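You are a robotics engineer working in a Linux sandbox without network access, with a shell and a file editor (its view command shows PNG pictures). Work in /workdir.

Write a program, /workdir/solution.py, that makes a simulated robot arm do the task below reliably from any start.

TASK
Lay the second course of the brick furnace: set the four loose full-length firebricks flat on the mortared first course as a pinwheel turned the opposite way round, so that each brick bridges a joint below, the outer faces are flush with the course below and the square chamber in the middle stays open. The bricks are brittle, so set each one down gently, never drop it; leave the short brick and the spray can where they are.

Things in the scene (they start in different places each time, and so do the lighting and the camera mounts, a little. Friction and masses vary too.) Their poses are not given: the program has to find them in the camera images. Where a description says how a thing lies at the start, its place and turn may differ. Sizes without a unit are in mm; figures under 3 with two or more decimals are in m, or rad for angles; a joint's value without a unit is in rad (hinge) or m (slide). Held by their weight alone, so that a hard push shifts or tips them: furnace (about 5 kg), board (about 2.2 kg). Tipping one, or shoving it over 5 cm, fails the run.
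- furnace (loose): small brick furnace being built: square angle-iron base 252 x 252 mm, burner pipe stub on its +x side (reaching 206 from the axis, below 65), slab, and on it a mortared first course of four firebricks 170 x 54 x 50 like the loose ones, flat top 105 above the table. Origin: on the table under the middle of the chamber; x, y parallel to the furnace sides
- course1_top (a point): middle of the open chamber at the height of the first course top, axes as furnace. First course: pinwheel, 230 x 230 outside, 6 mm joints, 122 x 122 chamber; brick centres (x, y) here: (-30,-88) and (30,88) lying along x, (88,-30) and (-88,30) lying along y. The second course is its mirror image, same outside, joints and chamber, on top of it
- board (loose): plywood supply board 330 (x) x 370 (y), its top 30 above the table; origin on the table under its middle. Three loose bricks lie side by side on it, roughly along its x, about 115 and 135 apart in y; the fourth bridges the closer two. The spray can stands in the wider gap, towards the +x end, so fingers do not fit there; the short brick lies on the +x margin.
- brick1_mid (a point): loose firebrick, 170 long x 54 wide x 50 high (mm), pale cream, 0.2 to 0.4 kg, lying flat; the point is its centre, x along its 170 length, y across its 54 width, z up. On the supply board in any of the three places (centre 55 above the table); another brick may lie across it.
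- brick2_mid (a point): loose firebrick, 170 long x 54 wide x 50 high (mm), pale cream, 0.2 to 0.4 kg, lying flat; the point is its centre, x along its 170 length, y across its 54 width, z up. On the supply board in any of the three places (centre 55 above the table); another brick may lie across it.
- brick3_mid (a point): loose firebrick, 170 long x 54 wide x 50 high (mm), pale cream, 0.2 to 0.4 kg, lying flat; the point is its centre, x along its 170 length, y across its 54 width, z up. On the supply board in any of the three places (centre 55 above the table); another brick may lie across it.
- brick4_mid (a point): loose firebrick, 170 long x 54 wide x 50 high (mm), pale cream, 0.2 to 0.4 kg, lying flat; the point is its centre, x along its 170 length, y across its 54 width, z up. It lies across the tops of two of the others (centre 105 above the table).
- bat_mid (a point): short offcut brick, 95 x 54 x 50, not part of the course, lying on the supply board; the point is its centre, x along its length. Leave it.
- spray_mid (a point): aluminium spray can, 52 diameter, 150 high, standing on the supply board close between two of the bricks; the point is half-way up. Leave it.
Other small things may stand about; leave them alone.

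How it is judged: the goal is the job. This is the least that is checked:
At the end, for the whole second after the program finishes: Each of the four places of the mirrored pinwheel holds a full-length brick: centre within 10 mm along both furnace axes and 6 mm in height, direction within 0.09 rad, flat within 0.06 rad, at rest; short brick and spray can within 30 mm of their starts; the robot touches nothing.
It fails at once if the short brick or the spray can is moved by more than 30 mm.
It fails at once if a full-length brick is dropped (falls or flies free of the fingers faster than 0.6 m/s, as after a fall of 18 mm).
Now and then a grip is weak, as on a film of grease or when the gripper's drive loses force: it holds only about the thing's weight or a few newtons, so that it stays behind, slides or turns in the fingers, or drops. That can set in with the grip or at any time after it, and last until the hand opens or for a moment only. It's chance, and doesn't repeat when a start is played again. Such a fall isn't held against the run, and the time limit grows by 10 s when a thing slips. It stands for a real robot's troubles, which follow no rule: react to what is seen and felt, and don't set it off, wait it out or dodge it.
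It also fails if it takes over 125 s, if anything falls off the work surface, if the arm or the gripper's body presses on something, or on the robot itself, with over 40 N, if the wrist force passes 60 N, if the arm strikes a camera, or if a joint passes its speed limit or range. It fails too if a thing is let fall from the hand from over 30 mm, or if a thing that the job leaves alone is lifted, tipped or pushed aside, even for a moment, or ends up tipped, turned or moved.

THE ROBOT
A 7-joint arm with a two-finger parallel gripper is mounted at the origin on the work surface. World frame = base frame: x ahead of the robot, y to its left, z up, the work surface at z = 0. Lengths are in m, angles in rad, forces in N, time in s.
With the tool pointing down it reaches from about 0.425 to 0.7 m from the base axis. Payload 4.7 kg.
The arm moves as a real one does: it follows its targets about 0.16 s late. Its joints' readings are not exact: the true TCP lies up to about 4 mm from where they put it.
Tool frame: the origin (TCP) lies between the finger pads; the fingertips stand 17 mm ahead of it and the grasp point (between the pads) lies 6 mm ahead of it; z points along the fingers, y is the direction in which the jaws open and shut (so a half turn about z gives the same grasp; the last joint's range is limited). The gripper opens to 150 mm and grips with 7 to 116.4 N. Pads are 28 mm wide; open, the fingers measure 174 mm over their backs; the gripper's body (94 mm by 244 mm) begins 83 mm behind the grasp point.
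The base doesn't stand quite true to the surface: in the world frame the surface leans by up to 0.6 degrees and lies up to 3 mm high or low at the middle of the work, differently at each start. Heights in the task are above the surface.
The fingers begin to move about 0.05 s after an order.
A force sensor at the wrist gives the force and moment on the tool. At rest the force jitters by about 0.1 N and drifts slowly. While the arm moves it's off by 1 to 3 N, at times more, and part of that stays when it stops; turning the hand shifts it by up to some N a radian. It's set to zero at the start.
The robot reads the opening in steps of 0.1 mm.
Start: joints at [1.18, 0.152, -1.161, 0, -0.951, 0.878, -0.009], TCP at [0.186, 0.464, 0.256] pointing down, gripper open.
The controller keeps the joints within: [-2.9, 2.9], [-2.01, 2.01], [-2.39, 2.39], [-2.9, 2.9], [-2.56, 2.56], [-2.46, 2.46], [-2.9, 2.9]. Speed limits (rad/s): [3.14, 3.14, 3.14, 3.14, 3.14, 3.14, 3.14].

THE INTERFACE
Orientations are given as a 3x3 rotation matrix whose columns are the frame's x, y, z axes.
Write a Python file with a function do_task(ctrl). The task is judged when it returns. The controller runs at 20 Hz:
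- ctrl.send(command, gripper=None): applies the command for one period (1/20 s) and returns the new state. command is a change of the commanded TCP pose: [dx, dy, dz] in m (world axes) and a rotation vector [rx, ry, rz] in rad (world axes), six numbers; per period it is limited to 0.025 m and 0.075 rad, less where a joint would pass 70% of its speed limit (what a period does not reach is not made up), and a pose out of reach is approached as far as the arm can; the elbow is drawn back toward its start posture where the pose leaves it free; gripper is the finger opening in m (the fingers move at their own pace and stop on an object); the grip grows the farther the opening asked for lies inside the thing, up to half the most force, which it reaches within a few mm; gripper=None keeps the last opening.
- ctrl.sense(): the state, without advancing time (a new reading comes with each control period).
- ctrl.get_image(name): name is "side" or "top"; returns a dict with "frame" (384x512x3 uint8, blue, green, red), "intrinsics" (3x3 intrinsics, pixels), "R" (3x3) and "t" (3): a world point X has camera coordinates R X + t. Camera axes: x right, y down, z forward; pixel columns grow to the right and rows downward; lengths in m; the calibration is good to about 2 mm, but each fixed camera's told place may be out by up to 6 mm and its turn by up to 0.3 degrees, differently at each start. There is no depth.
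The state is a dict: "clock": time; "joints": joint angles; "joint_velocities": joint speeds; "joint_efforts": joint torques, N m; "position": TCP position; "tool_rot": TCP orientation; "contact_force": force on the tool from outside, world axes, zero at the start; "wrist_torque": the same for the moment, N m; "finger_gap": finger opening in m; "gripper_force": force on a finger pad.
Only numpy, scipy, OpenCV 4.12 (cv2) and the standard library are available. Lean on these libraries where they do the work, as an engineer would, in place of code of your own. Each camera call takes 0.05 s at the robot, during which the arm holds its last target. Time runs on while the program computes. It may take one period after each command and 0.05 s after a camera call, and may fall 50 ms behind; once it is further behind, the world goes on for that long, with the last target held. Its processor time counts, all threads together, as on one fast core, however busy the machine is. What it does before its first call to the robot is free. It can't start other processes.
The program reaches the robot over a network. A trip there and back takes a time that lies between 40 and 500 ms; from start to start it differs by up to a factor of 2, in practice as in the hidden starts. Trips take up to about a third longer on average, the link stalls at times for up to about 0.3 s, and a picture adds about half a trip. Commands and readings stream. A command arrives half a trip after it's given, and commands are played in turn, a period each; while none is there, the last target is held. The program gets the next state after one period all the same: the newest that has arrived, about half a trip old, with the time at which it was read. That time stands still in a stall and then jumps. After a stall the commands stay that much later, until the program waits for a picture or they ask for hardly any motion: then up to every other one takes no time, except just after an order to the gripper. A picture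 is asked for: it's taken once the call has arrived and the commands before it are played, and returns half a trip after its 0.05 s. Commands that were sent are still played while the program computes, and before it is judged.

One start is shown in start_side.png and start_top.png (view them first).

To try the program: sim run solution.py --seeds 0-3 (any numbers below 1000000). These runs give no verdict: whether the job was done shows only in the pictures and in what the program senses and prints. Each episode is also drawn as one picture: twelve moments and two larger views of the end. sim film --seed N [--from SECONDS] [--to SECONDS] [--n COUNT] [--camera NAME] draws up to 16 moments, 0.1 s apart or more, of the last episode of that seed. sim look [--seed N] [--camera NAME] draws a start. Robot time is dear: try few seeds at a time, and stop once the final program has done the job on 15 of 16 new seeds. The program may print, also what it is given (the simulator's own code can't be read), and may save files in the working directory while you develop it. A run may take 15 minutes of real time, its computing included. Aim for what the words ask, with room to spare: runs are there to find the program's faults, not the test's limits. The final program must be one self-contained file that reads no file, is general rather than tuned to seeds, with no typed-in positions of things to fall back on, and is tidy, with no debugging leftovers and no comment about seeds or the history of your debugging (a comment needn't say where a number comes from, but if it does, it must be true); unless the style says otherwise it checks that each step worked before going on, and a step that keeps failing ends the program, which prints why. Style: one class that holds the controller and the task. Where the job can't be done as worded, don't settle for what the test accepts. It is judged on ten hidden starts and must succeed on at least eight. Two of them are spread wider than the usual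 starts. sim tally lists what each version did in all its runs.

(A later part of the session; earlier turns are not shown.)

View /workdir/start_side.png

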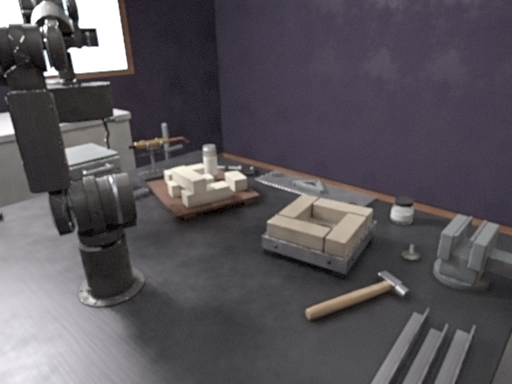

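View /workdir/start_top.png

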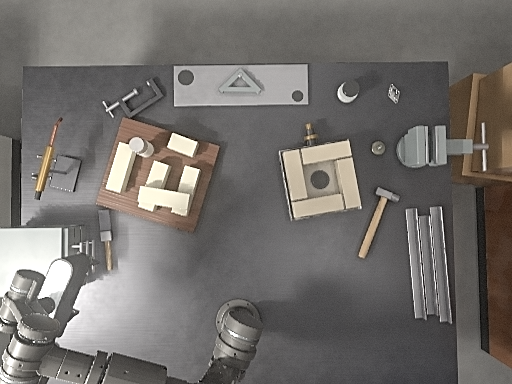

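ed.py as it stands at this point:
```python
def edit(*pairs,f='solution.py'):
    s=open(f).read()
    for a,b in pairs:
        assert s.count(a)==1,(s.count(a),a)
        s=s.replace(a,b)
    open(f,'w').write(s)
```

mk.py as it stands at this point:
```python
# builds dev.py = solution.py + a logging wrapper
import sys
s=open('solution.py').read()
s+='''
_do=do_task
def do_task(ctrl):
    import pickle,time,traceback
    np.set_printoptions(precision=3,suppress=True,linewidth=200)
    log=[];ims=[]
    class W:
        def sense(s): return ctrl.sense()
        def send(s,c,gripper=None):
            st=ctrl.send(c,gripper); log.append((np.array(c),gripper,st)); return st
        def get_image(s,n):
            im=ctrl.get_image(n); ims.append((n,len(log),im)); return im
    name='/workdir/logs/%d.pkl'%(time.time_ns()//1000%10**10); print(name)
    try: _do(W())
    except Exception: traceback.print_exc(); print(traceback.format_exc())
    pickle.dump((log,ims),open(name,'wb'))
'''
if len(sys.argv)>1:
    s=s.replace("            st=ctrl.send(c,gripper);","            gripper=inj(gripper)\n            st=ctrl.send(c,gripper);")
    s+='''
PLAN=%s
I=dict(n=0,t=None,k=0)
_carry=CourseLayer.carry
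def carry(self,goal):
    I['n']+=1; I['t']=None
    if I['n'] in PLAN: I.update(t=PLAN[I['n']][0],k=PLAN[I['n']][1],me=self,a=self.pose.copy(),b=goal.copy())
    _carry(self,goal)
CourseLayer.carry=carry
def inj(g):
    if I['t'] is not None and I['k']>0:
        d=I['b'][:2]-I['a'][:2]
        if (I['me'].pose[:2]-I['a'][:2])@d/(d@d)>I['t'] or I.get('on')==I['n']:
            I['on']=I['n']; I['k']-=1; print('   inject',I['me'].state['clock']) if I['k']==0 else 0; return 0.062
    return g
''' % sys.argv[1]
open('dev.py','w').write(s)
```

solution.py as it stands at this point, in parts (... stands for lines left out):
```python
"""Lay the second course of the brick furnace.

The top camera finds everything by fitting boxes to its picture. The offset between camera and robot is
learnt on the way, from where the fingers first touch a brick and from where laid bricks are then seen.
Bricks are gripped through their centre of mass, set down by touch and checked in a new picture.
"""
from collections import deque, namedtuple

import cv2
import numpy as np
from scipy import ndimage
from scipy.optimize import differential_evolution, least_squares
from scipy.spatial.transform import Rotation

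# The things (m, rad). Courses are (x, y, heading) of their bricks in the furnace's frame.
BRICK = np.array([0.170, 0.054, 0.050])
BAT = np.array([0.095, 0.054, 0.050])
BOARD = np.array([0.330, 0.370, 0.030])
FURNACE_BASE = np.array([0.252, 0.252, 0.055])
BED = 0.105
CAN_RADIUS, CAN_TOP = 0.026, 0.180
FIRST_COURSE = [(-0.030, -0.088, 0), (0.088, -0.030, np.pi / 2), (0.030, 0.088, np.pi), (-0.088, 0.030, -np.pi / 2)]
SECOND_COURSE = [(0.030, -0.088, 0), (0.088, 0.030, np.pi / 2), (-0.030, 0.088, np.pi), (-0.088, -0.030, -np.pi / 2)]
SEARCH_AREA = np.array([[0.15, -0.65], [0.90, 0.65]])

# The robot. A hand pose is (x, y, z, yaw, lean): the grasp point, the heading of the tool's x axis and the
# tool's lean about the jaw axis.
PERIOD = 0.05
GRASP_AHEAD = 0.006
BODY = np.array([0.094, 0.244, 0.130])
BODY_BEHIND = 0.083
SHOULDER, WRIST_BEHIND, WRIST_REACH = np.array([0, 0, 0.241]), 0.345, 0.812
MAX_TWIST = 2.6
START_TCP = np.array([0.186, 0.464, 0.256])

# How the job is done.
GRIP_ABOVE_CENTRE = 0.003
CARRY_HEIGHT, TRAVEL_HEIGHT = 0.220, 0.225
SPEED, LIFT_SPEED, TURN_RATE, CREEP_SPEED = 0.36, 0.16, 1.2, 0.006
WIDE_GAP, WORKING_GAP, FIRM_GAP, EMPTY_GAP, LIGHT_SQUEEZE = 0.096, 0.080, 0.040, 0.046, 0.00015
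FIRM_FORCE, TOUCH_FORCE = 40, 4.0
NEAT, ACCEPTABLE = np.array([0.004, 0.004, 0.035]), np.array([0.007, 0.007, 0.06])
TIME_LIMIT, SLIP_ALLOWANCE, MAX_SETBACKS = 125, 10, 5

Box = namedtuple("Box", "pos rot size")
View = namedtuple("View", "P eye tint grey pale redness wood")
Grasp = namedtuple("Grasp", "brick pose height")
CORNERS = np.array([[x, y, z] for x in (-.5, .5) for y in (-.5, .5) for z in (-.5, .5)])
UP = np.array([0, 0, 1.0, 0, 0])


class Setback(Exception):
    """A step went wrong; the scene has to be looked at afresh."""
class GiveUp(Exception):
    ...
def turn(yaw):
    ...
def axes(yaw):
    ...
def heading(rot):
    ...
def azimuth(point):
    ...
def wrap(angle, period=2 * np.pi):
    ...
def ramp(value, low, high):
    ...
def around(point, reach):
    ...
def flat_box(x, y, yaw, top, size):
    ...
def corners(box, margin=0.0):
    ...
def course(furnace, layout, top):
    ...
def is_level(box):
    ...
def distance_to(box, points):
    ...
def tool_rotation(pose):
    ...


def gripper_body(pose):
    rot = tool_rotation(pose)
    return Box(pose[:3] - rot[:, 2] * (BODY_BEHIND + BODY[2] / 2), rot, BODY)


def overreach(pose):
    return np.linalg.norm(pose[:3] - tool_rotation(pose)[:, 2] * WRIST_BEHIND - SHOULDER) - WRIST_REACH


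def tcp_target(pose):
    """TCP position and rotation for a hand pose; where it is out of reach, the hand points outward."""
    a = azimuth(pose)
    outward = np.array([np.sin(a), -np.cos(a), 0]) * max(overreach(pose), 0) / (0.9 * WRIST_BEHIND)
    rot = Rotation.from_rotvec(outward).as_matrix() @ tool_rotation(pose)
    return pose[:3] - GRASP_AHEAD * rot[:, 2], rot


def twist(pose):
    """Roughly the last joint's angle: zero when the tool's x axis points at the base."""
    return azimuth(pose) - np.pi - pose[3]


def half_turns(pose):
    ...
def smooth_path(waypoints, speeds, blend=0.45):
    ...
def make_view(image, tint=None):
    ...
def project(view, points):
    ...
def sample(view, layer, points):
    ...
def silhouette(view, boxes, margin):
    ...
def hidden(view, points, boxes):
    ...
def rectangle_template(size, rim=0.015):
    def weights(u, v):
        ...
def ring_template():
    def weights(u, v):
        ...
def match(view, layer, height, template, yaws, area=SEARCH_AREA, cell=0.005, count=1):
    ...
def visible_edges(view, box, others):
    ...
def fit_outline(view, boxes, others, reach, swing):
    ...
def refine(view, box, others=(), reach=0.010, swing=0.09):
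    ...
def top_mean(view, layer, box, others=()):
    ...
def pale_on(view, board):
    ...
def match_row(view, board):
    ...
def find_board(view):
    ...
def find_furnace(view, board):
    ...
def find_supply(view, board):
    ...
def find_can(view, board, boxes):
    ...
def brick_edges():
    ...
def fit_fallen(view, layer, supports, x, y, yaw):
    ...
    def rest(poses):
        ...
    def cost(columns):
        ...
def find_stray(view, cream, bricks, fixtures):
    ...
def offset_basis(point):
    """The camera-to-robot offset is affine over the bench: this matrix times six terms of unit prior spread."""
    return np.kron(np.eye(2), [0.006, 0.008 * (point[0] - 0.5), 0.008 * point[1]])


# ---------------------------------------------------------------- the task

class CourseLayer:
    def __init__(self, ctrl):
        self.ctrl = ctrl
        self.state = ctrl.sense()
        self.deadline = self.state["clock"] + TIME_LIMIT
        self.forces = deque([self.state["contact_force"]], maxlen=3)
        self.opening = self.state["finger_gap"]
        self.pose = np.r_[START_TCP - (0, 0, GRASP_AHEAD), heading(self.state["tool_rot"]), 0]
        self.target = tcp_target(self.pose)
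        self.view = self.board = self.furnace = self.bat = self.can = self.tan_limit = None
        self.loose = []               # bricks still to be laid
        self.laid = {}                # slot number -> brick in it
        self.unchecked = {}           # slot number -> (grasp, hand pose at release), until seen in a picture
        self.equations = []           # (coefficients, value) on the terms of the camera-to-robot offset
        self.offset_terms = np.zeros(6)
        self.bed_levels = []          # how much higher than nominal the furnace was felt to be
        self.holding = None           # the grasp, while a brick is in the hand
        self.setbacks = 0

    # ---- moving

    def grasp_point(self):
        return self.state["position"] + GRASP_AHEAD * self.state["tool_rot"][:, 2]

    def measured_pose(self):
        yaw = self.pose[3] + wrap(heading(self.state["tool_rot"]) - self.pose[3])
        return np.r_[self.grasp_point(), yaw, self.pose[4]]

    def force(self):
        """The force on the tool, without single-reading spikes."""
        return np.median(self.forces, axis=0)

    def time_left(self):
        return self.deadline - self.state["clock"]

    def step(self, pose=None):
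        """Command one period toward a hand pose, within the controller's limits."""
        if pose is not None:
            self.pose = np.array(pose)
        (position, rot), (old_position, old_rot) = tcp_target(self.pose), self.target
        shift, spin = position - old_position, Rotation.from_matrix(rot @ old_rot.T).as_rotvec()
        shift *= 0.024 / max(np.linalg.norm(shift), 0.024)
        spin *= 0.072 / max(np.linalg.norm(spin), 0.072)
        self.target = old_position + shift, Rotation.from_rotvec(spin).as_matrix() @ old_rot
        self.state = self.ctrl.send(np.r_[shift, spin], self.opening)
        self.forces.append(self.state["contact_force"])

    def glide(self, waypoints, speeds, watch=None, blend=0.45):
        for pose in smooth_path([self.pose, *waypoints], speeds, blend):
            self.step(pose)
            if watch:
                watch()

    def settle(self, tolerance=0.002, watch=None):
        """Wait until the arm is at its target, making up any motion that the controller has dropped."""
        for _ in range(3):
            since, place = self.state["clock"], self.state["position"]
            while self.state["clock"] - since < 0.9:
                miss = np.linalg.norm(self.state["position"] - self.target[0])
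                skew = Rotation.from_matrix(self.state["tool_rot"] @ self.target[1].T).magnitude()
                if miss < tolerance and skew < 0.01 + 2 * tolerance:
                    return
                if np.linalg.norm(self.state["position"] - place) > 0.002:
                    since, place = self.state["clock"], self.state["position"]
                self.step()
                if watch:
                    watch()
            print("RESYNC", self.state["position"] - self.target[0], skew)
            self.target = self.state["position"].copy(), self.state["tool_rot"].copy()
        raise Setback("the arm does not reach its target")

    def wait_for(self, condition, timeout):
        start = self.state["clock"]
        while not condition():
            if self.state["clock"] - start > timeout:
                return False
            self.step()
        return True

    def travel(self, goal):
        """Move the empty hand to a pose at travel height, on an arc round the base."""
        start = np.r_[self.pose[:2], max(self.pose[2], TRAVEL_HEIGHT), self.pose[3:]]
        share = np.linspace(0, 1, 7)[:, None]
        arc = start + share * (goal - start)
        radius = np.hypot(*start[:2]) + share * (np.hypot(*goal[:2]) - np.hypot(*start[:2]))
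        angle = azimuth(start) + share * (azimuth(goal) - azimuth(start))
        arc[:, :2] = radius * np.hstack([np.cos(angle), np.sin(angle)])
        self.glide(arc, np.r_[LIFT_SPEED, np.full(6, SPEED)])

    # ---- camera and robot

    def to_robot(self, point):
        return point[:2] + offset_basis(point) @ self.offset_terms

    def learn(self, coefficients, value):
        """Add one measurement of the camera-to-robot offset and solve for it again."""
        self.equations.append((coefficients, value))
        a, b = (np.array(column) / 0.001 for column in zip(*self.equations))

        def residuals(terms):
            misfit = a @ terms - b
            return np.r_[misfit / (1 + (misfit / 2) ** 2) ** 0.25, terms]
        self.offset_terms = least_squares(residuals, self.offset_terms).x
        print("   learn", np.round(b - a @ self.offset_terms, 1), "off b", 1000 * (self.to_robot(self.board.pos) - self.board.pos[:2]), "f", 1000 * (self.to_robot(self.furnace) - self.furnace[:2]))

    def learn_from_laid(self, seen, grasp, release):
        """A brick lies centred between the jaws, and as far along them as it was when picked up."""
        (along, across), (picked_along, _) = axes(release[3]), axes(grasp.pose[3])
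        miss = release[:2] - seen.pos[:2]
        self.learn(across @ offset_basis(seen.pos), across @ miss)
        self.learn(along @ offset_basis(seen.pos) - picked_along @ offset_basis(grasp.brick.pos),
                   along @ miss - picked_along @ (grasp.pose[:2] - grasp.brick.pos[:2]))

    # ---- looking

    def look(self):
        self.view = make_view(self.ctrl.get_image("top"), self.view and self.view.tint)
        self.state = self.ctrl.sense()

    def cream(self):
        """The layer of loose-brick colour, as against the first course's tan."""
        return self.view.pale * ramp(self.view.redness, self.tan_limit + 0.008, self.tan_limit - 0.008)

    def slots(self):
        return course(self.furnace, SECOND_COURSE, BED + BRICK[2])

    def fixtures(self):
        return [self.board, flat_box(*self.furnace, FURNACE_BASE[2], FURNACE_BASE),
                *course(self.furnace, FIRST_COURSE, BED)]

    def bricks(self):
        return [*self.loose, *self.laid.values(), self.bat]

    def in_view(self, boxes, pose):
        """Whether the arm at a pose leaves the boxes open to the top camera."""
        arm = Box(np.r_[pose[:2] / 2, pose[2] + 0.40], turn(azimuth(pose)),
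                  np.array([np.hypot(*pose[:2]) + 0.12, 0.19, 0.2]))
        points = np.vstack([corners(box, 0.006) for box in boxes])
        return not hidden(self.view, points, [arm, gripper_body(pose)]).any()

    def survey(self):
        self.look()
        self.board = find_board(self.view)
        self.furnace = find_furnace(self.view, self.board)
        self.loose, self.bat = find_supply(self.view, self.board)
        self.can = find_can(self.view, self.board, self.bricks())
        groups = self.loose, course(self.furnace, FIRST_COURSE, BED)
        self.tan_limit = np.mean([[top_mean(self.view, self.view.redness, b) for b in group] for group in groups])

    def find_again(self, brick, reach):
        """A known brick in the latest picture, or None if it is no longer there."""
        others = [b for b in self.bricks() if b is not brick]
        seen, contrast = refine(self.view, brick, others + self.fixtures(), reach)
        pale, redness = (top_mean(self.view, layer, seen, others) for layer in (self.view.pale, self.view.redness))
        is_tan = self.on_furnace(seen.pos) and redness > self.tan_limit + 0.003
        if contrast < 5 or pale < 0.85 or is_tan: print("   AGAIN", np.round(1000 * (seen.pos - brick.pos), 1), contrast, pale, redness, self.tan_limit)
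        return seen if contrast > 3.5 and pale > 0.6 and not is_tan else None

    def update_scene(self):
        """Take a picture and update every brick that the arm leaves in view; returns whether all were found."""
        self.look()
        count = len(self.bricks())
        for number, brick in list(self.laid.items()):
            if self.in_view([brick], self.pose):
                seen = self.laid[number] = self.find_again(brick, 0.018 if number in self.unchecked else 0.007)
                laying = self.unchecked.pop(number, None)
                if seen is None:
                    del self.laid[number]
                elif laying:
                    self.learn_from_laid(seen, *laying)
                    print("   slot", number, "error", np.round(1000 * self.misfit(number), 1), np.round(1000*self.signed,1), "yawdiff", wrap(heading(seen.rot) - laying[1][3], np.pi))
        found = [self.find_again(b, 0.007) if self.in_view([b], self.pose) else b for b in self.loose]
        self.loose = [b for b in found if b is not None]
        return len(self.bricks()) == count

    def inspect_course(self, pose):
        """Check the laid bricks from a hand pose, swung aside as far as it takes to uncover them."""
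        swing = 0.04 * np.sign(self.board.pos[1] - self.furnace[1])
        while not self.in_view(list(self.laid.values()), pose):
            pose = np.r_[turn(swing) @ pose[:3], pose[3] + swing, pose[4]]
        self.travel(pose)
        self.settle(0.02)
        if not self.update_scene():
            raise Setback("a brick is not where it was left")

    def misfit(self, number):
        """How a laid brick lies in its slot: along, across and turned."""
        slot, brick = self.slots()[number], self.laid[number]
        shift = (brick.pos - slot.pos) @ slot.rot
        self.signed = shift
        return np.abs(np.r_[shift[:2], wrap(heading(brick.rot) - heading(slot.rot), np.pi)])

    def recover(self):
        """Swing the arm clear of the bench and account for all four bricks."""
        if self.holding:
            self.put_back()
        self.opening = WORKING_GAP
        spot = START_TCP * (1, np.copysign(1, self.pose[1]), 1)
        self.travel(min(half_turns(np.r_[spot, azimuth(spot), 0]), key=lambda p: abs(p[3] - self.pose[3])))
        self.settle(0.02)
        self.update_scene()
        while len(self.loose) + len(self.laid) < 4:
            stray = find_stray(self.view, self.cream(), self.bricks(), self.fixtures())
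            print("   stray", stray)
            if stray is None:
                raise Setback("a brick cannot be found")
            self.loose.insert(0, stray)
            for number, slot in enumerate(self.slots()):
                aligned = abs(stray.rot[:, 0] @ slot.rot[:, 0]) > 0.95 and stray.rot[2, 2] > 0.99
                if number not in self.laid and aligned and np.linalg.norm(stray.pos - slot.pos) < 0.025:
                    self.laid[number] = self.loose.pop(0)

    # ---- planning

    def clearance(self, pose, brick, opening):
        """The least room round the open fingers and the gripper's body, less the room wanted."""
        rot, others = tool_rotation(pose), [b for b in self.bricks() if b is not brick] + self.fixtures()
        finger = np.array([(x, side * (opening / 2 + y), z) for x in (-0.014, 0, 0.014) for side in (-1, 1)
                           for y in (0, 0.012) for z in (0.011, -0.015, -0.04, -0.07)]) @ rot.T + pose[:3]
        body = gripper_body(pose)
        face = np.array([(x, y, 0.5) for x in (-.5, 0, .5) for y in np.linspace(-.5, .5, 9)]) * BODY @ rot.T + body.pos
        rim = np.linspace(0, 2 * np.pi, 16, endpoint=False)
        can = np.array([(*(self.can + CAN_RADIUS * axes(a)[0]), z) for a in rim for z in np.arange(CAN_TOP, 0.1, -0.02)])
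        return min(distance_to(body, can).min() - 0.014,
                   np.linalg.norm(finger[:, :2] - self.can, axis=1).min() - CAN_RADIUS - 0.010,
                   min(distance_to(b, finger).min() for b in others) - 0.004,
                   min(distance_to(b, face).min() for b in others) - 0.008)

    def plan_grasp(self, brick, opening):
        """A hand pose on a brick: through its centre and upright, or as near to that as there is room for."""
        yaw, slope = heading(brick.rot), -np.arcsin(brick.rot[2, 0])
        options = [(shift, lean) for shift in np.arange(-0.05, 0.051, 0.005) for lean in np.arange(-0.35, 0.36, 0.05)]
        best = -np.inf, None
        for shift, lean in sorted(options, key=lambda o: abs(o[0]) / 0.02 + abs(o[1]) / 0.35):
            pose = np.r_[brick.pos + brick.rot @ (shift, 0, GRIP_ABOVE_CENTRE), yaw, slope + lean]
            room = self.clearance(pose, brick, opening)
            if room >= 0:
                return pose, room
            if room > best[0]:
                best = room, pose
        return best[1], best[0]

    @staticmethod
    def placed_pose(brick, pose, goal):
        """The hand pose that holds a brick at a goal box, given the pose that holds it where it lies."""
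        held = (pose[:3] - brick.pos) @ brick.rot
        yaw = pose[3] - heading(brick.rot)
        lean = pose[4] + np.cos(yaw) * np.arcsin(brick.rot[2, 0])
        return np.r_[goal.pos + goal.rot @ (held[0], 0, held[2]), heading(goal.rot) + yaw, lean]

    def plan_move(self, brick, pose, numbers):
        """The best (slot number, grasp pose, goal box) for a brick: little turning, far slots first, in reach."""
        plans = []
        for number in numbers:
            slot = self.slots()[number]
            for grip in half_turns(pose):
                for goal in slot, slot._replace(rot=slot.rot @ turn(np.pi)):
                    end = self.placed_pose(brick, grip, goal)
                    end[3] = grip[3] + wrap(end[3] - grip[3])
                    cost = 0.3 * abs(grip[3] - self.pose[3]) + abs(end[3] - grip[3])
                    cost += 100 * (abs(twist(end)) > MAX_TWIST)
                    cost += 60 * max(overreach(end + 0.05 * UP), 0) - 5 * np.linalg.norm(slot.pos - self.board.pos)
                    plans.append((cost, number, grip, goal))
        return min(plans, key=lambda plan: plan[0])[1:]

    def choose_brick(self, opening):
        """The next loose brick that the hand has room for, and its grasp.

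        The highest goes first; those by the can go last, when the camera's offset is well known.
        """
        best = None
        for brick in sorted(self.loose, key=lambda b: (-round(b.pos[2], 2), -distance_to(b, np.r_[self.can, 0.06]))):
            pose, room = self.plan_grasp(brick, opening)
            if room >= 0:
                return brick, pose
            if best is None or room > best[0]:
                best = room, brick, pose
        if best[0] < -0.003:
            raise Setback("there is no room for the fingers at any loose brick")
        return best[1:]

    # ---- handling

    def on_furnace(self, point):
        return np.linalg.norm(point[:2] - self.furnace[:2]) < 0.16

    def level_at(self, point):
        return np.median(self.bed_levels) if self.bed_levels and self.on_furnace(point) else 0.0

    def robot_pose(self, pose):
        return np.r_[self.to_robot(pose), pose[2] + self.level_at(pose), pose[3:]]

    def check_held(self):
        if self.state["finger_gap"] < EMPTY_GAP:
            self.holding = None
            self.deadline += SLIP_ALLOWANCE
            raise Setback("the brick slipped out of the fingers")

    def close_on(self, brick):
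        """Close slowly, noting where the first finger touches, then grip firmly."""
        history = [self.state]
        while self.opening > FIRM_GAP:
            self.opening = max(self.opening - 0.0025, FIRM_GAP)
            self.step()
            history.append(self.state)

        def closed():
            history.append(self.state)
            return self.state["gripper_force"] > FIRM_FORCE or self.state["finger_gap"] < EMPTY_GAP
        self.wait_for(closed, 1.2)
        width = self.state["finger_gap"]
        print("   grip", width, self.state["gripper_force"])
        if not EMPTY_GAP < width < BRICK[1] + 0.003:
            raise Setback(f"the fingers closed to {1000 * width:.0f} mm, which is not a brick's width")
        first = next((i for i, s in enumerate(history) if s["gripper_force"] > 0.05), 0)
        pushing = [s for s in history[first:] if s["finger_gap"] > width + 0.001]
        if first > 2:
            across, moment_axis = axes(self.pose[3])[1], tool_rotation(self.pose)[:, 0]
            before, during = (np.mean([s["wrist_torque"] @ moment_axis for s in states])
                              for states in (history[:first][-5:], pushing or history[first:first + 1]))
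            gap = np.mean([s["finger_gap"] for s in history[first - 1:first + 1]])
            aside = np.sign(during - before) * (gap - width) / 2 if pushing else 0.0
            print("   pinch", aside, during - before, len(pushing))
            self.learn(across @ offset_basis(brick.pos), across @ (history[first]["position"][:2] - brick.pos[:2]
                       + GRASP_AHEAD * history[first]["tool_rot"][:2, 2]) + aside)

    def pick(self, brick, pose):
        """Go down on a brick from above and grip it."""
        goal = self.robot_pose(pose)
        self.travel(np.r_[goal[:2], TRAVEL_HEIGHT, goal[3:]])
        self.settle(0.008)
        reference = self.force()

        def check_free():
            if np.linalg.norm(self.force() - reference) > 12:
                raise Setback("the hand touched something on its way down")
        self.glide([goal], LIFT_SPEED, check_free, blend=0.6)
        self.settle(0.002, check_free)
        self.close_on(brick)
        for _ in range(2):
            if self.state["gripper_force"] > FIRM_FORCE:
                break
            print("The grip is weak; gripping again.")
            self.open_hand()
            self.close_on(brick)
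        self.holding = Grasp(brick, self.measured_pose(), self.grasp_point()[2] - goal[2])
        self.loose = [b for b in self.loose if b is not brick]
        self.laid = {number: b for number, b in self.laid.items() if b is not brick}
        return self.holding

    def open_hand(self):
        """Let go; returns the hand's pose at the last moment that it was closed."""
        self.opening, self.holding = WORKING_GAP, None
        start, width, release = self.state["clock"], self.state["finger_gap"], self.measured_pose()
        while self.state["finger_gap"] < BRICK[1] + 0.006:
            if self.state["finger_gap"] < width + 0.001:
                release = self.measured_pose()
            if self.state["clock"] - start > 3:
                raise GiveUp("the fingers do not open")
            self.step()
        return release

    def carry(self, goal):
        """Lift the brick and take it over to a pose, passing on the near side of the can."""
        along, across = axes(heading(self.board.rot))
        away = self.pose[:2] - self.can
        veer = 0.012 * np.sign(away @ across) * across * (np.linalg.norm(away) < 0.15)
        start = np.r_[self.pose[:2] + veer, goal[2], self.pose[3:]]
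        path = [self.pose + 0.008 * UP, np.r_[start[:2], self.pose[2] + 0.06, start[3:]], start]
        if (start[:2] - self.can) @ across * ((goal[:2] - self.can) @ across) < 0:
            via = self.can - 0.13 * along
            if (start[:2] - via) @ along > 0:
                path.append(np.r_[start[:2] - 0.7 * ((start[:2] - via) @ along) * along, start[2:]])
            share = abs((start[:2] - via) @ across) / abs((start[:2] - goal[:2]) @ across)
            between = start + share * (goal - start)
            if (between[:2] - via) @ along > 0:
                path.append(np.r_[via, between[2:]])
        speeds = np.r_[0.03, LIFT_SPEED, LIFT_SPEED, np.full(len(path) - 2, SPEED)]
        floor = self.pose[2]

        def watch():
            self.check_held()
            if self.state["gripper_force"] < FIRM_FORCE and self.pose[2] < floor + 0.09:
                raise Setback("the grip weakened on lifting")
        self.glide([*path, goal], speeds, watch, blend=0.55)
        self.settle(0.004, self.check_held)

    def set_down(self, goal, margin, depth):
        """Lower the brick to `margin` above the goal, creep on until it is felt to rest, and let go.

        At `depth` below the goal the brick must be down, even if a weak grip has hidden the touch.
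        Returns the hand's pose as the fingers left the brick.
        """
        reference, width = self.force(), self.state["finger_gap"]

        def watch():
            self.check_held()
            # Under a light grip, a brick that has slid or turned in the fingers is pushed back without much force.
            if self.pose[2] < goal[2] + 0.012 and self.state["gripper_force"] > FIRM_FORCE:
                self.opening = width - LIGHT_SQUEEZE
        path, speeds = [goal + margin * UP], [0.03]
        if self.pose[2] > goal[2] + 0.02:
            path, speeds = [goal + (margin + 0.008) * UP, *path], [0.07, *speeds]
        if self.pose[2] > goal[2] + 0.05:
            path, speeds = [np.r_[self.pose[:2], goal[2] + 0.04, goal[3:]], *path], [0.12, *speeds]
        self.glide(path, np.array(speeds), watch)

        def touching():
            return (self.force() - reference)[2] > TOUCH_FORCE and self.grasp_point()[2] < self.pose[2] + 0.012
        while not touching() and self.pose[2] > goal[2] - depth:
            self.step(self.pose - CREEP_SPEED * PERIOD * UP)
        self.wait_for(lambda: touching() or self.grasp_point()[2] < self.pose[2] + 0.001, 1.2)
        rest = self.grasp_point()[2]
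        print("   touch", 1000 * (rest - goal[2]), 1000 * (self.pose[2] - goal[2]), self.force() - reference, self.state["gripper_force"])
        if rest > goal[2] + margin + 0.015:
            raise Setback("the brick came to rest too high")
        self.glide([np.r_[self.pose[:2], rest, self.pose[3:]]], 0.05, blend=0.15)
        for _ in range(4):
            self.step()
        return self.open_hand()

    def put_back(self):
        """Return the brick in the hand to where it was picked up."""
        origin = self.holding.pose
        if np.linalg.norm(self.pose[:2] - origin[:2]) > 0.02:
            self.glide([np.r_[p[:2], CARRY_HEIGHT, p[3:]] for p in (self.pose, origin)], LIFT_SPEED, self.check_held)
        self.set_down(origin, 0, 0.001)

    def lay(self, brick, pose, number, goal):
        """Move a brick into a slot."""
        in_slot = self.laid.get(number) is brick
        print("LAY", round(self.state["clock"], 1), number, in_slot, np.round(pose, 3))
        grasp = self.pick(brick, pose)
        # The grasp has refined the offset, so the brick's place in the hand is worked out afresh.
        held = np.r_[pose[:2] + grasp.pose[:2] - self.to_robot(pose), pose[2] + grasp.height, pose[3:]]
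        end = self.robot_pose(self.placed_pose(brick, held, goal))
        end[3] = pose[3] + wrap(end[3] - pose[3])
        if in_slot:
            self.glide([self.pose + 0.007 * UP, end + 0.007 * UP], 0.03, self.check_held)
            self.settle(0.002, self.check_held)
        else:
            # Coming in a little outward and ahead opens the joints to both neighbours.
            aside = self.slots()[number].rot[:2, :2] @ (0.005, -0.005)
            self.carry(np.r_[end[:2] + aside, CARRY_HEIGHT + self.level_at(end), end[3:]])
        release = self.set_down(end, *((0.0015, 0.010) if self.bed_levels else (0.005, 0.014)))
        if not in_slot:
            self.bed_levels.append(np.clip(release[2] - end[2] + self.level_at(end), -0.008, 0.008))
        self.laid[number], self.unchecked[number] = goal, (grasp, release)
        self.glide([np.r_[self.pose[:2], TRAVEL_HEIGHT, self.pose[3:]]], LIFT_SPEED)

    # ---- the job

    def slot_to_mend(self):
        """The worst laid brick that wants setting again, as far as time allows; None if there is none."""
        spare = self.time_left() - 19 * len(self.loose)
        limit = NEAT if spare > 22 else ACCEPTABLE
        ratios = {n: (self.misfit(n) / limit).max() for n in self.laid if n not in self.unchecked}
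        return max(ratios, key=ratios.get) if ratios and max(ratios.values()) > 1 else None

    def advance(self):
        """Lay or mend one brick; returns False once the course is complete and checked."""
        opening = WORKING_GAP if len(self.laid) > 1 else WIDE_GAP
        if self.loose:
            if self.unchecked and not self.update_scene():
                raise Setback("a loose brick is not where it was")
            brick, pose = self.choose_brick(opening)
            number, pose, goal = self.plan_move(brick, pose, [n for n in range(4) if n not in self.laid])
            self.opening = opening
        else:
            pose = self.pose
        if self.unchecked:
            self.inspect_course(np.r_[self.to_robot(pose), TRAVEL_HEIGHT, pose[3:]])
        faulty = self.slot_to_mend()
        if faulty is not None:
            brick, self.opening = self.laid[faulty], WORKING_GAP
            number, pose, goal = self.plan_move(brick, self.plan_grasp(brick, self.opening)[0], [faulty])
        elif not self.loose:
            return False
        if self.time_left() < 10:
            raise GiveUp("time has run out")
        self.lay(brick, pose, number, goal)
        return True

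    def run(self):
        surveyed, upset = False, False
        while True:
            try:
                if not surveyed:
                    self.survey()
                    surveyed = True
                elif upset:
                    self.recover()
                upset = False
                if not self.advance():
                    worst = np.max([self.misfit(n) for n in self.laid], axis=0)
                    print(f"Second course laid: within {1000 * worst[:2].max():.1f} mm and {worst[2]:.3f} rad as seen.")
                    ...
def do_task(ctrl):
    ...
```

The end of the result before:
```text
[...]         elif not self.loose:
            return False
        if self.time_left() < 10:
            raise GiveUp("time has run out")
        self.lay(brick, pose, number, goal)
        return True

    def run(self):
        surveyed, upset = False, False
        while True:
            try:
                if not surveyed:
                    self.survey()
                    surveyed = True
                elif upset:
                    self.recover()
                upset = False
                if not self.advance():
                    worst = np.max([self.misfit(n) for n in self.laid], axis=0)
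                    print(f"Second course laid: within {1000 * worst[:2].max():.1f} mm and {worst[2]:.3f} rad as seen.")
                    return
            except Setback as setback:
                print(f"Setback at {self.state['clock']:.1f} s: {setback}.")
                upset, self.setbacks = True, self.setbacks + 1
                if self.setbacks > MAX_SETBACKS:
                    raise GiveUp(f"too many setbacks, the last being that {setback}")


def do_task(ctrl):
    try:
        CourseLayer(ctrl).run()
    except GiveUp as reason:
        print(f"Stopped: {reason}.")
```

```bash
cd /workdir; python3 - <<'E'
from ed import edit
s=open('solution.py').read()
def between(a,b,new):
    global s
    i=s.index(a);j=s.index(b,i);s=s[:i]+new+s[j:]
between("    def close_on","    def open_hand",'''    def close_hand(self):
        """Close slowly, then grip firmly. Returns a point on the brick's middle plane as it was first felt."""
        history = [self.state]

        def closed():
            history.append(self.state)
            self.opening = max(self.opening - 0.0025, FIRM_GAP)
            return self.state["gripper_force"] > FIRM_FORCE or self.state["finger_gap"] < EMPTY_GAP
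        self.wait_for(closed, 2.5)
        self.opening, width = FIRM_GAP, self.state["finger_gap"]
        print("   grip", width, self.state["gripper_force"])
        if not EMPTY_GAP < width < BRICK[1] + 0.003:
            raise Setback(f"the fingers closed to {1000 * width:.0f} mm, which is not a brick's width")
        # The gap at the first touch tells how far off centre the brick lay, the moment tells to which side.
        first = next((i for i, s in enumerate(history) if i > 0 and s["gripper_force"] > 0.05), len(history) - 1)
        pushing = [s for s in history[first:] if s["finger_gap"] > width + 0.001]
        touch, aside = history[first], 0.0
        if pushing:
            before, during = (np.mean([s["wrist_torque"] @ touch["tool_rot"][:, 0] for s in states])
                              for states in (history[:first][-5:], pushing))
            gap = (history[first - 1]["finger_gap"] + touch["finger_gap"]) / 2
            aside = np.sign(during - before) * (gap - width) / 2
        print("   pinch", aside)
        return (touch["position"] + touch["tool_rot"] @ (0, -aside, GRASP_AHEAD))[:2]

    def grip(self):
        """Close the hand, and try again if the grip is weak. Returns where the brick was first felt."""
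        felt = self.close_hand()
        for _ in range(2):
            if self.state["gripper_force"] < FIRM_FORCE:
                print("The grip is weak; gripping again.")
                self.open_hand()
                self.close_hand()
        self.origin = self.measured_pose()
        return felt

    def approach(self, waypoints, speeds):
        """Bring the open hand up to a brick, minding the wrist force."""
        reference = self.force()

        def watch():
            if np.linalg.norm(self.force() - reference) > 12:
                raise Setback("the hand touched something on its way to a brick")
        self.glide(waypoints, speeds, watch, blend=0.6)
        self.settle(0.002, watch)

    def pick(self, brick, pose):
        """Go down on a brick from above and grip it."""
        goal = self.robot_pose(pose)
        self.travel(np.r_[goal[:2], TRAVEL_HEIGHT, goal[3:]])
        self.settle(0.008)
        self.approach([goal + 0.05 * UP, goal], np.array([LIFT_SPEED, LIFT_SPEED if is_level(brick) else 0.03]))
        felt, across = self.grip(), axes(pose[3])[1]
        if is_level(brick):
            self.learn(across @ offset_basis(brick.pos), across @ (felt - brick.pos[:2]))
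        self.loose = [b for b in self.loose if b is not brick]
        self.laid = {number: b for number, b in self.laid.items() if b is not brick}
        # The grip has refined the offset, so the hand's place on the brick is worked out afresh.
        return np.r_[pose[:3] + (self.origin - self.robot_pose(pose))[:3], pose[3:]]

''')
between("    def put_back","    # ---- the job",'''    def put_back(self):
        """Return the brick in the hand to where it was picked up."""
        if np.linalg.norm(self.pose[:2] - self.origin[:2]) > 0.02 or np.abs(self.pose - self.origin)[3:].max() > 0.1:
            self.glide([np.r_[p[:2], TURNING_HEIGHT, p[3:]] for p in (self.pose, self.origin)],
                       LIFT_SPEED, self.check_held)
        self.set_down(self.origin, 0, 0.001)
        self.back_off()

    def back_off(self):
        """Draw the open hand back along its fingers."""
        self.glide([withdrawn(self.pose)], LIFT_SPEED)

    def turn_over(self, plan):
        """Stand a brick that lies on its side on end, and take it by its other faces. Returns the pose to lay it."""
        lying, standing, regrip, end = (self.robot_pose(pose) for pose in plan)
        self.open_hand()
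        self.approach([np.r_[self.pose[:2], lying[2:]] if np.allclose(plan[0][:2], 0) else lying], 0.05)
        self.grip()
        self.carry(np.r_[standing[:2], TURNING_HEIGHT, standing[3], lying[4]])
        self.glide([np.r_[self.pose[:4], standing[4]]], SPEED, self.check_held)
        self.settle(0.004, self.check_held)
        release = self.set_down(standing, 0.008, 0.016)
        regrip[:3] += release[:3] - standing[:3]
        self.opening = WIDE_GAP
        self.glide([withdrawn(pose) for pose in np.linspace(self.pose, regrip, 5)], LIFT_SPEED)
        self.settle(0.006)
        self.approach([regrip], 0.08)
        self.grip()
        self.glide([regrip + 0.008 * UP, np.r_[regrip[:2], TURNING_HEIGHT, regrip[3:]],
                    np.r_[regrip[:2], TURNING_HEIGHT, regrip[3], end[4]]], np.array([0.03, LIFT_SPEED, SPEED]),
                   self.check_held)
        return end

    def lay(self, brick, pose, number, goal):
        """Move a brick into a slot."""
        in_slot = self.laid.get(number) is brick
        print("LAY", round(self.state["clock"], 1), number, in_slot, np.round(pose, 3))
        held = self.pick(brick, pose)
        grasp = Grasp(brick, self.origin)
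        end = self.robot_pose(self.placed_pose(brick, held, goal))
        end[3] = pose[3] + wrap(end[3] - pose[3])
        on_side = self.state["finger_gap"] < BRICK[1:].mean()
        plan = self.plan_turn_over(brick, pose[3], number) if on_side and is_level(brick) else None
        sure = is_level(brick) and not on_side
        # Coming in a little outward and ahead opens the joints to both neighbours.
        aside = self.slots()[number].rot[:2, :2] @ (1, -1) * (0.005 if sure else 0.011)
        if plan:
            print("A brick lies on its side; turning it over.")
            end, on_side = self.turn_over(plan), False
            self.glide([np.r_[end[:2] + aside, CARRY_HEIGHT, end[3:]]], LIFT_SPEED, self.check_held)
            self.settle(0.004, self.check_held)
        elif in_slot:
            self.glide([self.pose + 0.007 * UP, end + 0.007 * UP], 0.03, self.check_held)
            self.settle(0.002, self.check_held)
        else:
            self.carry(np.r_[end[:2] + aside, CARRY_HEIGHT + self.level_at(end), end[3:]])
        if not sure:
            release = self.set_down(end, 0.008, 0.016, pace=0.5)
        elif not self.bed_levels:
            release = self.set_down(end, 0.005, 0.014)
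        else:
            release = self.set_down(end, 0.0015, 0.010)
        self.glide([np.r_[self.pose[:2], TRAVEL_HEIGHT, self.pose[3:]]], LIFT_SPEED)
        if on_side:
            raise Setback("a brick on its side had to be moved to where it can be turned over")
        if sure and not self.on_furnace(brick.pos):
            self.bed_levels.append(np.clip(release[2] - end[2] + self.level_at(end), -0.008, 0.008))
        self.laid[number], self.unchecked[number] = goal, (grasp, release) if sure else None

''')
between("    def choose_brick","    # ---- handling",'''    def plan_turn_over(self, brick, yaw, number):
        """Hand poses on a brick: lying on its side, stood on the furnace, gripped anew, laid. None if there is no room."""
        slot, plans = self.slots()[number], []
        spot = np.r_[slot.pos[:2] - 0.012 * slot.rot[:2, 0], BED + BRICK[0] / 2]
        for lean, swing, quarter in product((0.6, -0.6, 0.45, -0.45), np.arange(-3, 3.1, 0.2), (-1, 1)):
            side, regrip_yaw = -np.sign(lean), yaw + swing + quarter * np.pi / 2
            end_yaw = regrip_yaw + wrap(heading(slot.rot) - regrip_yaw, np.pi)
            plans.append((abs(swing) + abs(end_yaw - regrip_yaw) - 5 * abs(lean), [
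                np.r_[brick.pos + (0, 0, GRIP_ABOVE_CENTRE), yaw, lean],
                np.r_[spot, yaw + swing, lean + side * np.pi / 2],
                np.r_[spot + turn(regrip_yaw)[:, 0] * side * GRIP_ABOVE_CENTRE, regrip_yaw, side * 1.1],
                np.r_[slot.pos + (0, 0, GRIP_ABOVE_CENTRE), end_yaw, side * (1.1 - np.pi / 2)]]))
        for _, plan in sorted(plans, key=lambda entry: entry[0]):
            if all(map(is_comfortable, plan)) and all(self.clearance(p, brick, WORKING_GAP) > -0.002 for p in plan):
                return plan
        return None

    def choose_brick(self, opening):
        """The next loose brick that the hand has room for, and its grasp.

        One that has fallen on the furnace must go first. Otherwise the highest goes first, and those by the can
        go last, when the camera's offset is well known.
        """
        bricks = [b for b in self.loose if self.on_furnace(b.pos)] or self.loose
        options = []
        for brick in sorted(bricks, key=lambda b: (-round(b.pos[2], 2), -distance_to(b, np.r_[self.can, 0.06]))):
            pose, room = self.plan_grasp(brick, opening)
            if room >= 0:
                return brick, pose
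            options.append((room, brick, pose))
        room, brick, pose = max(options, key=lambda option: option[0])
        if room < -0.0035:
            raise Setback("there is no room for the fingers at any loose brick")
        return brick, pose

''')
between("    def recover","    # ---- planning",'''    def recover(self):
        """Free the hand, swing the arm clear of the bench and account for all four bricks."""
        if self.origin is not None:
            self.put_back()
        self.opening = WORKING_GAP
        spot = START_TCP * (1, np.copysign(1, self.pose[1]), 1)
        self.travel(min(half_turns(np.r_[spot, azimuth(spot), 0]), key=lambda p: abs(p[3] - self.pose[3])))
        self.settle(0.02)
        self.loose = [b for b in self.loose if is_level(b)]
        self.update_scene()
        while len(self.loose) + len(self.laid) < 4:
            stray = find_stray(self.view, self.cream(), self.bricks(), self.fixtures())
            if stray is None:
                raise Setback("a brick cannot be found")
            print("   stray", stray.pos, Rotation.from_matrix(stray.rot).as_euler("ZYX"))
            self.loose.append(stray)

''')
between("def overreach","def tcp_target",'''def wrist(pose):
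    return pose[:3] - tool_rotation(pose)[:, 2] * WRIST_BEHIND


def withdrawn(pose):
    """The hand pose drawn back along the fingers until they are clear of a brick."""
    return np.r_[pose[:3] - 0.085 * tool_rotation(pose)[:, 2], pose[3:]]


def overreach(pose):
    return np.linalg.norm(wrist(pose) - SHOULDER) - WRIST_REACH


''')
open('solution.py','w').write(s)
edit(("self.approach([np.r_[self.pose[:2], lying[2:]] if np.allclose(plan[0][:2], 0) else lying], 0.05)","self.approach([lying], 0.05)"),
("from collections import deque, namedtuple\n","from collections import deque, namedtuple\nfrom itertools import product\n"),
("    return azimuth(pose) - np.pi - pose[3]\n","""    return azimuth(wrist(pose)) - np.pi - pose[3]


def is_comfortable(pose):
    \"\"\"Whether a pose keeps well inside the arm's reach and the last joint's range.\"\"\"
    return np.hypot(*wrist(pose)[:2]) > WRIST_NEAREST and overreach(pose) < -0.01 and abs(twist(pose)) < 2.3
"""),
("SHOULDER, WRIST_BEHIND, WRIST_REACH = np.array([0, 0, 0.241]), 0.345, 0.812","SHOULDER = np.array([0, 0, 0.241])\nWRIST_BEHIND, WRIST_NEAREST, WRIST_REACH = 0.345, 0.30, 0.812"),
("CARRY_HEIGHT, TRAVEL_HEIGHT = 0.220, 0.225","CARRY_HEIGHT, TRAVEL_HEIGHT, TURNING_HEIGHT = 0.220, 0.225, 0.265"),
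('"brick pose height"','"brick pose"'),
("        self.holding = None           # the grasp, while a brick is in the hand","        self.origin = None            # while a brick is in the hand: the hand pose at which it was gripped"),
("            self.holding = None\n","            self.origin = None\n"),
("self.opening, self.holding = WORKING_GAP, None","self.opening, self.origin = WORKING_GAP, None"),
("start = np.r_[self.pose[:2] + veer, goal[2], self.pose[3:]]","start = np.r_[self.pose[:2] + veer, goal[2], self.pose[3], goal[4]]"),
("np.r_[start[:2], self.pose[2] + 0.06, start[3:]], start]","np.r_[start[:2], min(self.pose[2] + 0.06, goal[2]), self.pose[3:]], start]"),
("def set_down(self, goal, margin, depth):","def set_down(self, goal, margin, depth, pace=1.0):"),
("self.glide(path, np.array(speeds), watch)","self.glide(path, pace * np.array(speeds), watch)"),
("""            self.check_held()
            # Under""","""            self.check_held()
            if (self.force() - reference)[2] > 10 and self.grasp_point()[2] > goal[2] + 0.04:
                raise Setback("the brick met something on its way down")
            # Under"""),
("""        self.set_down(self.origin, 0, 0.001)
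        self.back_off()

    def back_off(self):
        \"\"\"Draw the open hand back along its fingers.\"\"\"
""","""        self.set_down(self.origin, 0, 0.001)
"""),
("""        faulty = self.slot_to_mend()
""","""        faulty = None if any(self.on_furnace(b.pos) for b in self.loose) else self.slot_to_mend()
"""),
("""        found = [self.find_again(b, 0.007) if self.in_view([b], self.pose) else b for b in self.loose]""","""        found = [self.find_again(b, 0.007) if is_level(b) and self.in_view([b], self.pose) else b for b in self.loose]"""),
("""            if self.in_view([brick], self.pose):
""","""            if self.in_view([brick], self.pose):
"""),
("0.018 if number in self.unchecked else 0.007","0.018 if number in self.unchecked else 0.010"),
("""                    print("   slot", number, "error", np.round(1000 * self.misfit(number), 1), np.round(1000*self.signed,1), "yawdiff", wrap(heading(seen.rot) - laying[1][3], np.pi))
""","""                if seen is not None and brick.pos[2] == seen.pos[2] and np.linalg.norm(brick.pos - seen.pos) > .001: print("   slot", number, "error", np.round(1000 * self.misfit(number), 1))
"""),("        self.signed = shift\n",""),
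("""        opening = WORKING_GAP if len(self.laid) > 1 else WIDE_GAP
""","""        opening = WIDE_GAP if len(self.equations) < 4 else WORKING_GAP
"""),
("np.linalg.norm(point[:2] - self.furnace[:2]) < 0.16","np.abs(axes(self.furnace[2]) @ (point[:2] - self.furnace[:2])).max() < 0.14"),
)
s=open('mk.py').read()
s=s.replace("""    pickle.dump((log,ims),open(name,'wb'))""","""    finally: pickle.dump((log,ims),open(name,'wb'))""").replace("ims.append((n,len(log),im)); return im","ims.append((n,len(log),im)); pickle.dump((log,ims),open(name,'wb')) if len(ims)%3==0 else 0; return im")
open('mk.py','w').write(s)
E
F="grep -v -e learn -e pinch -e AGAIN"
python3 mk.py "{1:(0.5,4)}"; sim run dev.py --seeds 12 | $F;python3 mk.py "{2:(0.85,4)}"; sim run dev.py --seeds 13-14 | $F
```

```text
seed 12: ran (74.82 s, 1.07 s of it while the program computed)
  peaks (forces smoothed over 0.04 s; joint_speed as a share of its limit): {'wrist_N': 12.61, 'joint_speed': 0.58}
  printed:
    /workdir/logs/6636130229.pkl
    LAY 0.3 3 False [ 0.532  0.233  0.108 -1.504  0.   ]
       grip 0.053833 58.116281032562256
       inject 7.5333
    Setback at 8.1 s: the brick slipped out of the fingers.
       costs -10.090894225499683 -10.165068568984 [ 0.384 -0.028  1.127 -0.032 -0.01 ]
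       fit 10.090894225499683 0.97798043
       stray [ 0.383 -0.028  0.025] [1.124 0.    0.   ]
    LAY 11.4 0 False [ 0.509  0.169  0.058 -3.209  0.   ]
       grip 0.053732 58.18583071231842
       touch 3.088863709313716 -1.2999999999998846 [0.846 2.264 4.163] 15.835257768630981
       slot 0 error [ 3.2  1.7 12. ]
    LAY 29.7 2 False [ 0.492  0.288  0.058 -3.251  0.   ]
       grip 0.053732 58.19495379924774
       touch -0.45283879659277493 -3.899999999999876 [-1.323 -0.419  4.734] 15.448626279830933
       slot 2 error [0.2 2.3 5.3]
    LAY 44.7 3 False [ 0.561  0.43   0.058 -3.339  0.25 ]
       grip 0.053732 58.186617493629456
       touch 1.836077838866107 -1.499999999999918 [-0.823  0.281  5.33 ] 11.735886186361313
       slot 3 error [ 0.8  0.8 11.3]
    LAY 59.1 1 False [ 0.383 -0.028  0.028 -2.017  0.   ]
       grip 0.053833 58.1088924407959
       touch 0.24500716416500645 -4.199999999999898 [0.334 0.715 4.072] 14.235754609107971
       slot 1 error [1.8 1.4 8.6]
    Second course laid: within 2.1 mm and 0.014 rad as seen.
seed 12 drawn, picture: /workdir/pics/film_30_12.png
1 run
seed 13: ran (85.17 s, 1.06 s of it while the program computed)
  peaks (forces smoothed over 0.04 s; joint_speed as a share of its limit): {'wrist_N': 18.44, 'joint_speed': 0.48}
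  printed:
    /workdir/logs/6702079921.pkl
    LAY 0.3 1 False [ 0.461 -0.232  0.108 -1.877  0.   ]
       grip 0.053732 58.187477588653564
       touch 0.47272200686443444 -5.199999999999788 [0.184 0.183 4.615] 15.893270373344421
       slot 1 error [ 1.3  3.1 16.1]
    LAY 18.4 2 False [ 0.46  -0.3    0.058 -3.491  0.   ]
       grip 0.053833 58.00681114196777
       inject 25.2
    Setback at 26.0 s: the brick slipped out of the fingers.
       slot 1 error [ 1.3  8.4 71. ]
       costs -4.150212960790119 -5.467948374277233 [ 0.56   0.239  2.867 -0.469 -0.038]
       fit 5.467948374277233 1.0
       stray [0.56  0.239 0.117] [ 2.867 -0.469 -0.038]
    LAY 28.6 2 False [ 0.549  0.242  0.126 -3.417 -0.469]
       grip 0.054136000000000004 57.61322864283102
       touch 0.5042456241916293 -3.399999999999792 [-0.188 -0.57   4.176] 19.779579341438875
       slot 2 error [ 1.8  3.1 17. ]
    LAY 46.2 1 True [ 0.678  0.201  0.133 -5.    -0.   ]
       grip 0.053934 58.15886863243023
       touch 0.0038994882380072315 -4.1999999999999265 [-0.075 -0.35   5.507] 20.341486930847168
    LAY 58.1 0 False [ 0.555 -0.044  0.058 -3.454  0.15 ]
       grip 0.053833 58.006224632263184
       touch -0.09376196035185136 -4.499999999999893 [-0.877 -1.902  5.315] 17.13983952999115
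       slot 0 error [1.9 1.5 9.1]
    LAY 71.0 3 False [ 0.48  -0.183  0.058 -3.413  0.   ]
       grip 0.053833 58.05916428565979
       touch 1.0178885772268165 -2.0999999999999073 [ 0.024 -1.581  4.354] 13.842165470123291
       slot 3 error [ 2.   0.1 18.7]
    Second course laid: within 3.1 mm and 0.019 rad as seen.
seed 14: ran (81.93 s, 1.57 s of it while the program computed)
  peaks (forces smoothed over 0.04 s; joint_speed as a share of its limit): {'wrist_N': 14.55, 'joint_speed': 0.53}
  printed:
    /workdir/logs/6702079951.pkl
    LAY 0.3 1 False [ 0.541  0.172  0.108 -1.578  0.   ]
       grip 0.053732 58.12773942947388
       touch 1.525442718301212 -1.899999999999874 [-1.549 -0.612  5.019] 17.136990129947662
       slot 1 error [2.2 0.9 1.9]
    LAY 16.2 0 False [ 0.547  0.118  0.058 -3.007  0.   ]
       grip 0.053732 58.20683240890503
    Setback at 20.0 s: the grip weakened on lifting.
       touch -0.3277725716819696 -1.1999999999999997 [-0.206 -0.134  0.825] 10.580680668354034
       costs -10.757987372421477 -11.172300688681915 [ 0.547  0.123  0.135 -0.     0.081]
       fit 10.757987372421477 0.99955237
       stray [0.547 0.122 0.055] [0.133 0.    0.   ]
    LAY 25.6 0 False [ 0.538  0.23   0.058 -3.039  0.   ]
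       grip 0.053732 58.19799721240997
    Setback at 31.0 s: the grip weakened on lifting.
       touch -0.03372148836262856 -1.2000000000000066 [-0.25  -0.001  4.751] 58.199341893196106
       costs -8.344577440575515 -9.356029885029104 [ 0.538  0.233  0.121 -0.001  0.085]
       fit 8.344577440575515 0.9925623
       stray [0.538 0.231 0.055] [0.099 0.    0.   ]
    LAY 36.5 0 False [ 0.516  0.368  0.058 -2.989  0.   ]
       grip 0.053732 58.19597125053406
       touch 1.2662365100956918 -2.999999999999919 [0.32  1.235 4.032] 15.4322549700737
       slot 0 error [1.6 3.3 1. ]
    LAY 53.0 2 False [ 0.547  0.122  0.058 -3.012  0.   ]
       grip 0.053732 58.129788637161255
       touch -1.6480776699844268 -4.79999999999986 [-0.31  -0.686  5.155] 17.037460505962372
       slot 2 error [1.3 0.  0. ]
    LAY 66.9 3 False [ 0.538  0.231  0.058 -3.04   0.   ]
       grip 0.053732 58.1814444065094
       touch 0.032618157220498656 -2.999999999999919 [-0.276  1.928  4.118] 15.740651786327362
       slot 2 error [ 1.2  1.2 13.9]
       slot 3 error [1.3 0.4 2.9]
    Second course laid: within 3.4 mm and 0.014 rad as seen.
seed 13 drawn, picture: /workdir/pics/film_32_13.png
seed 14 drawn, picture: /workdir/pics/film_32_14.png
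2 run
```

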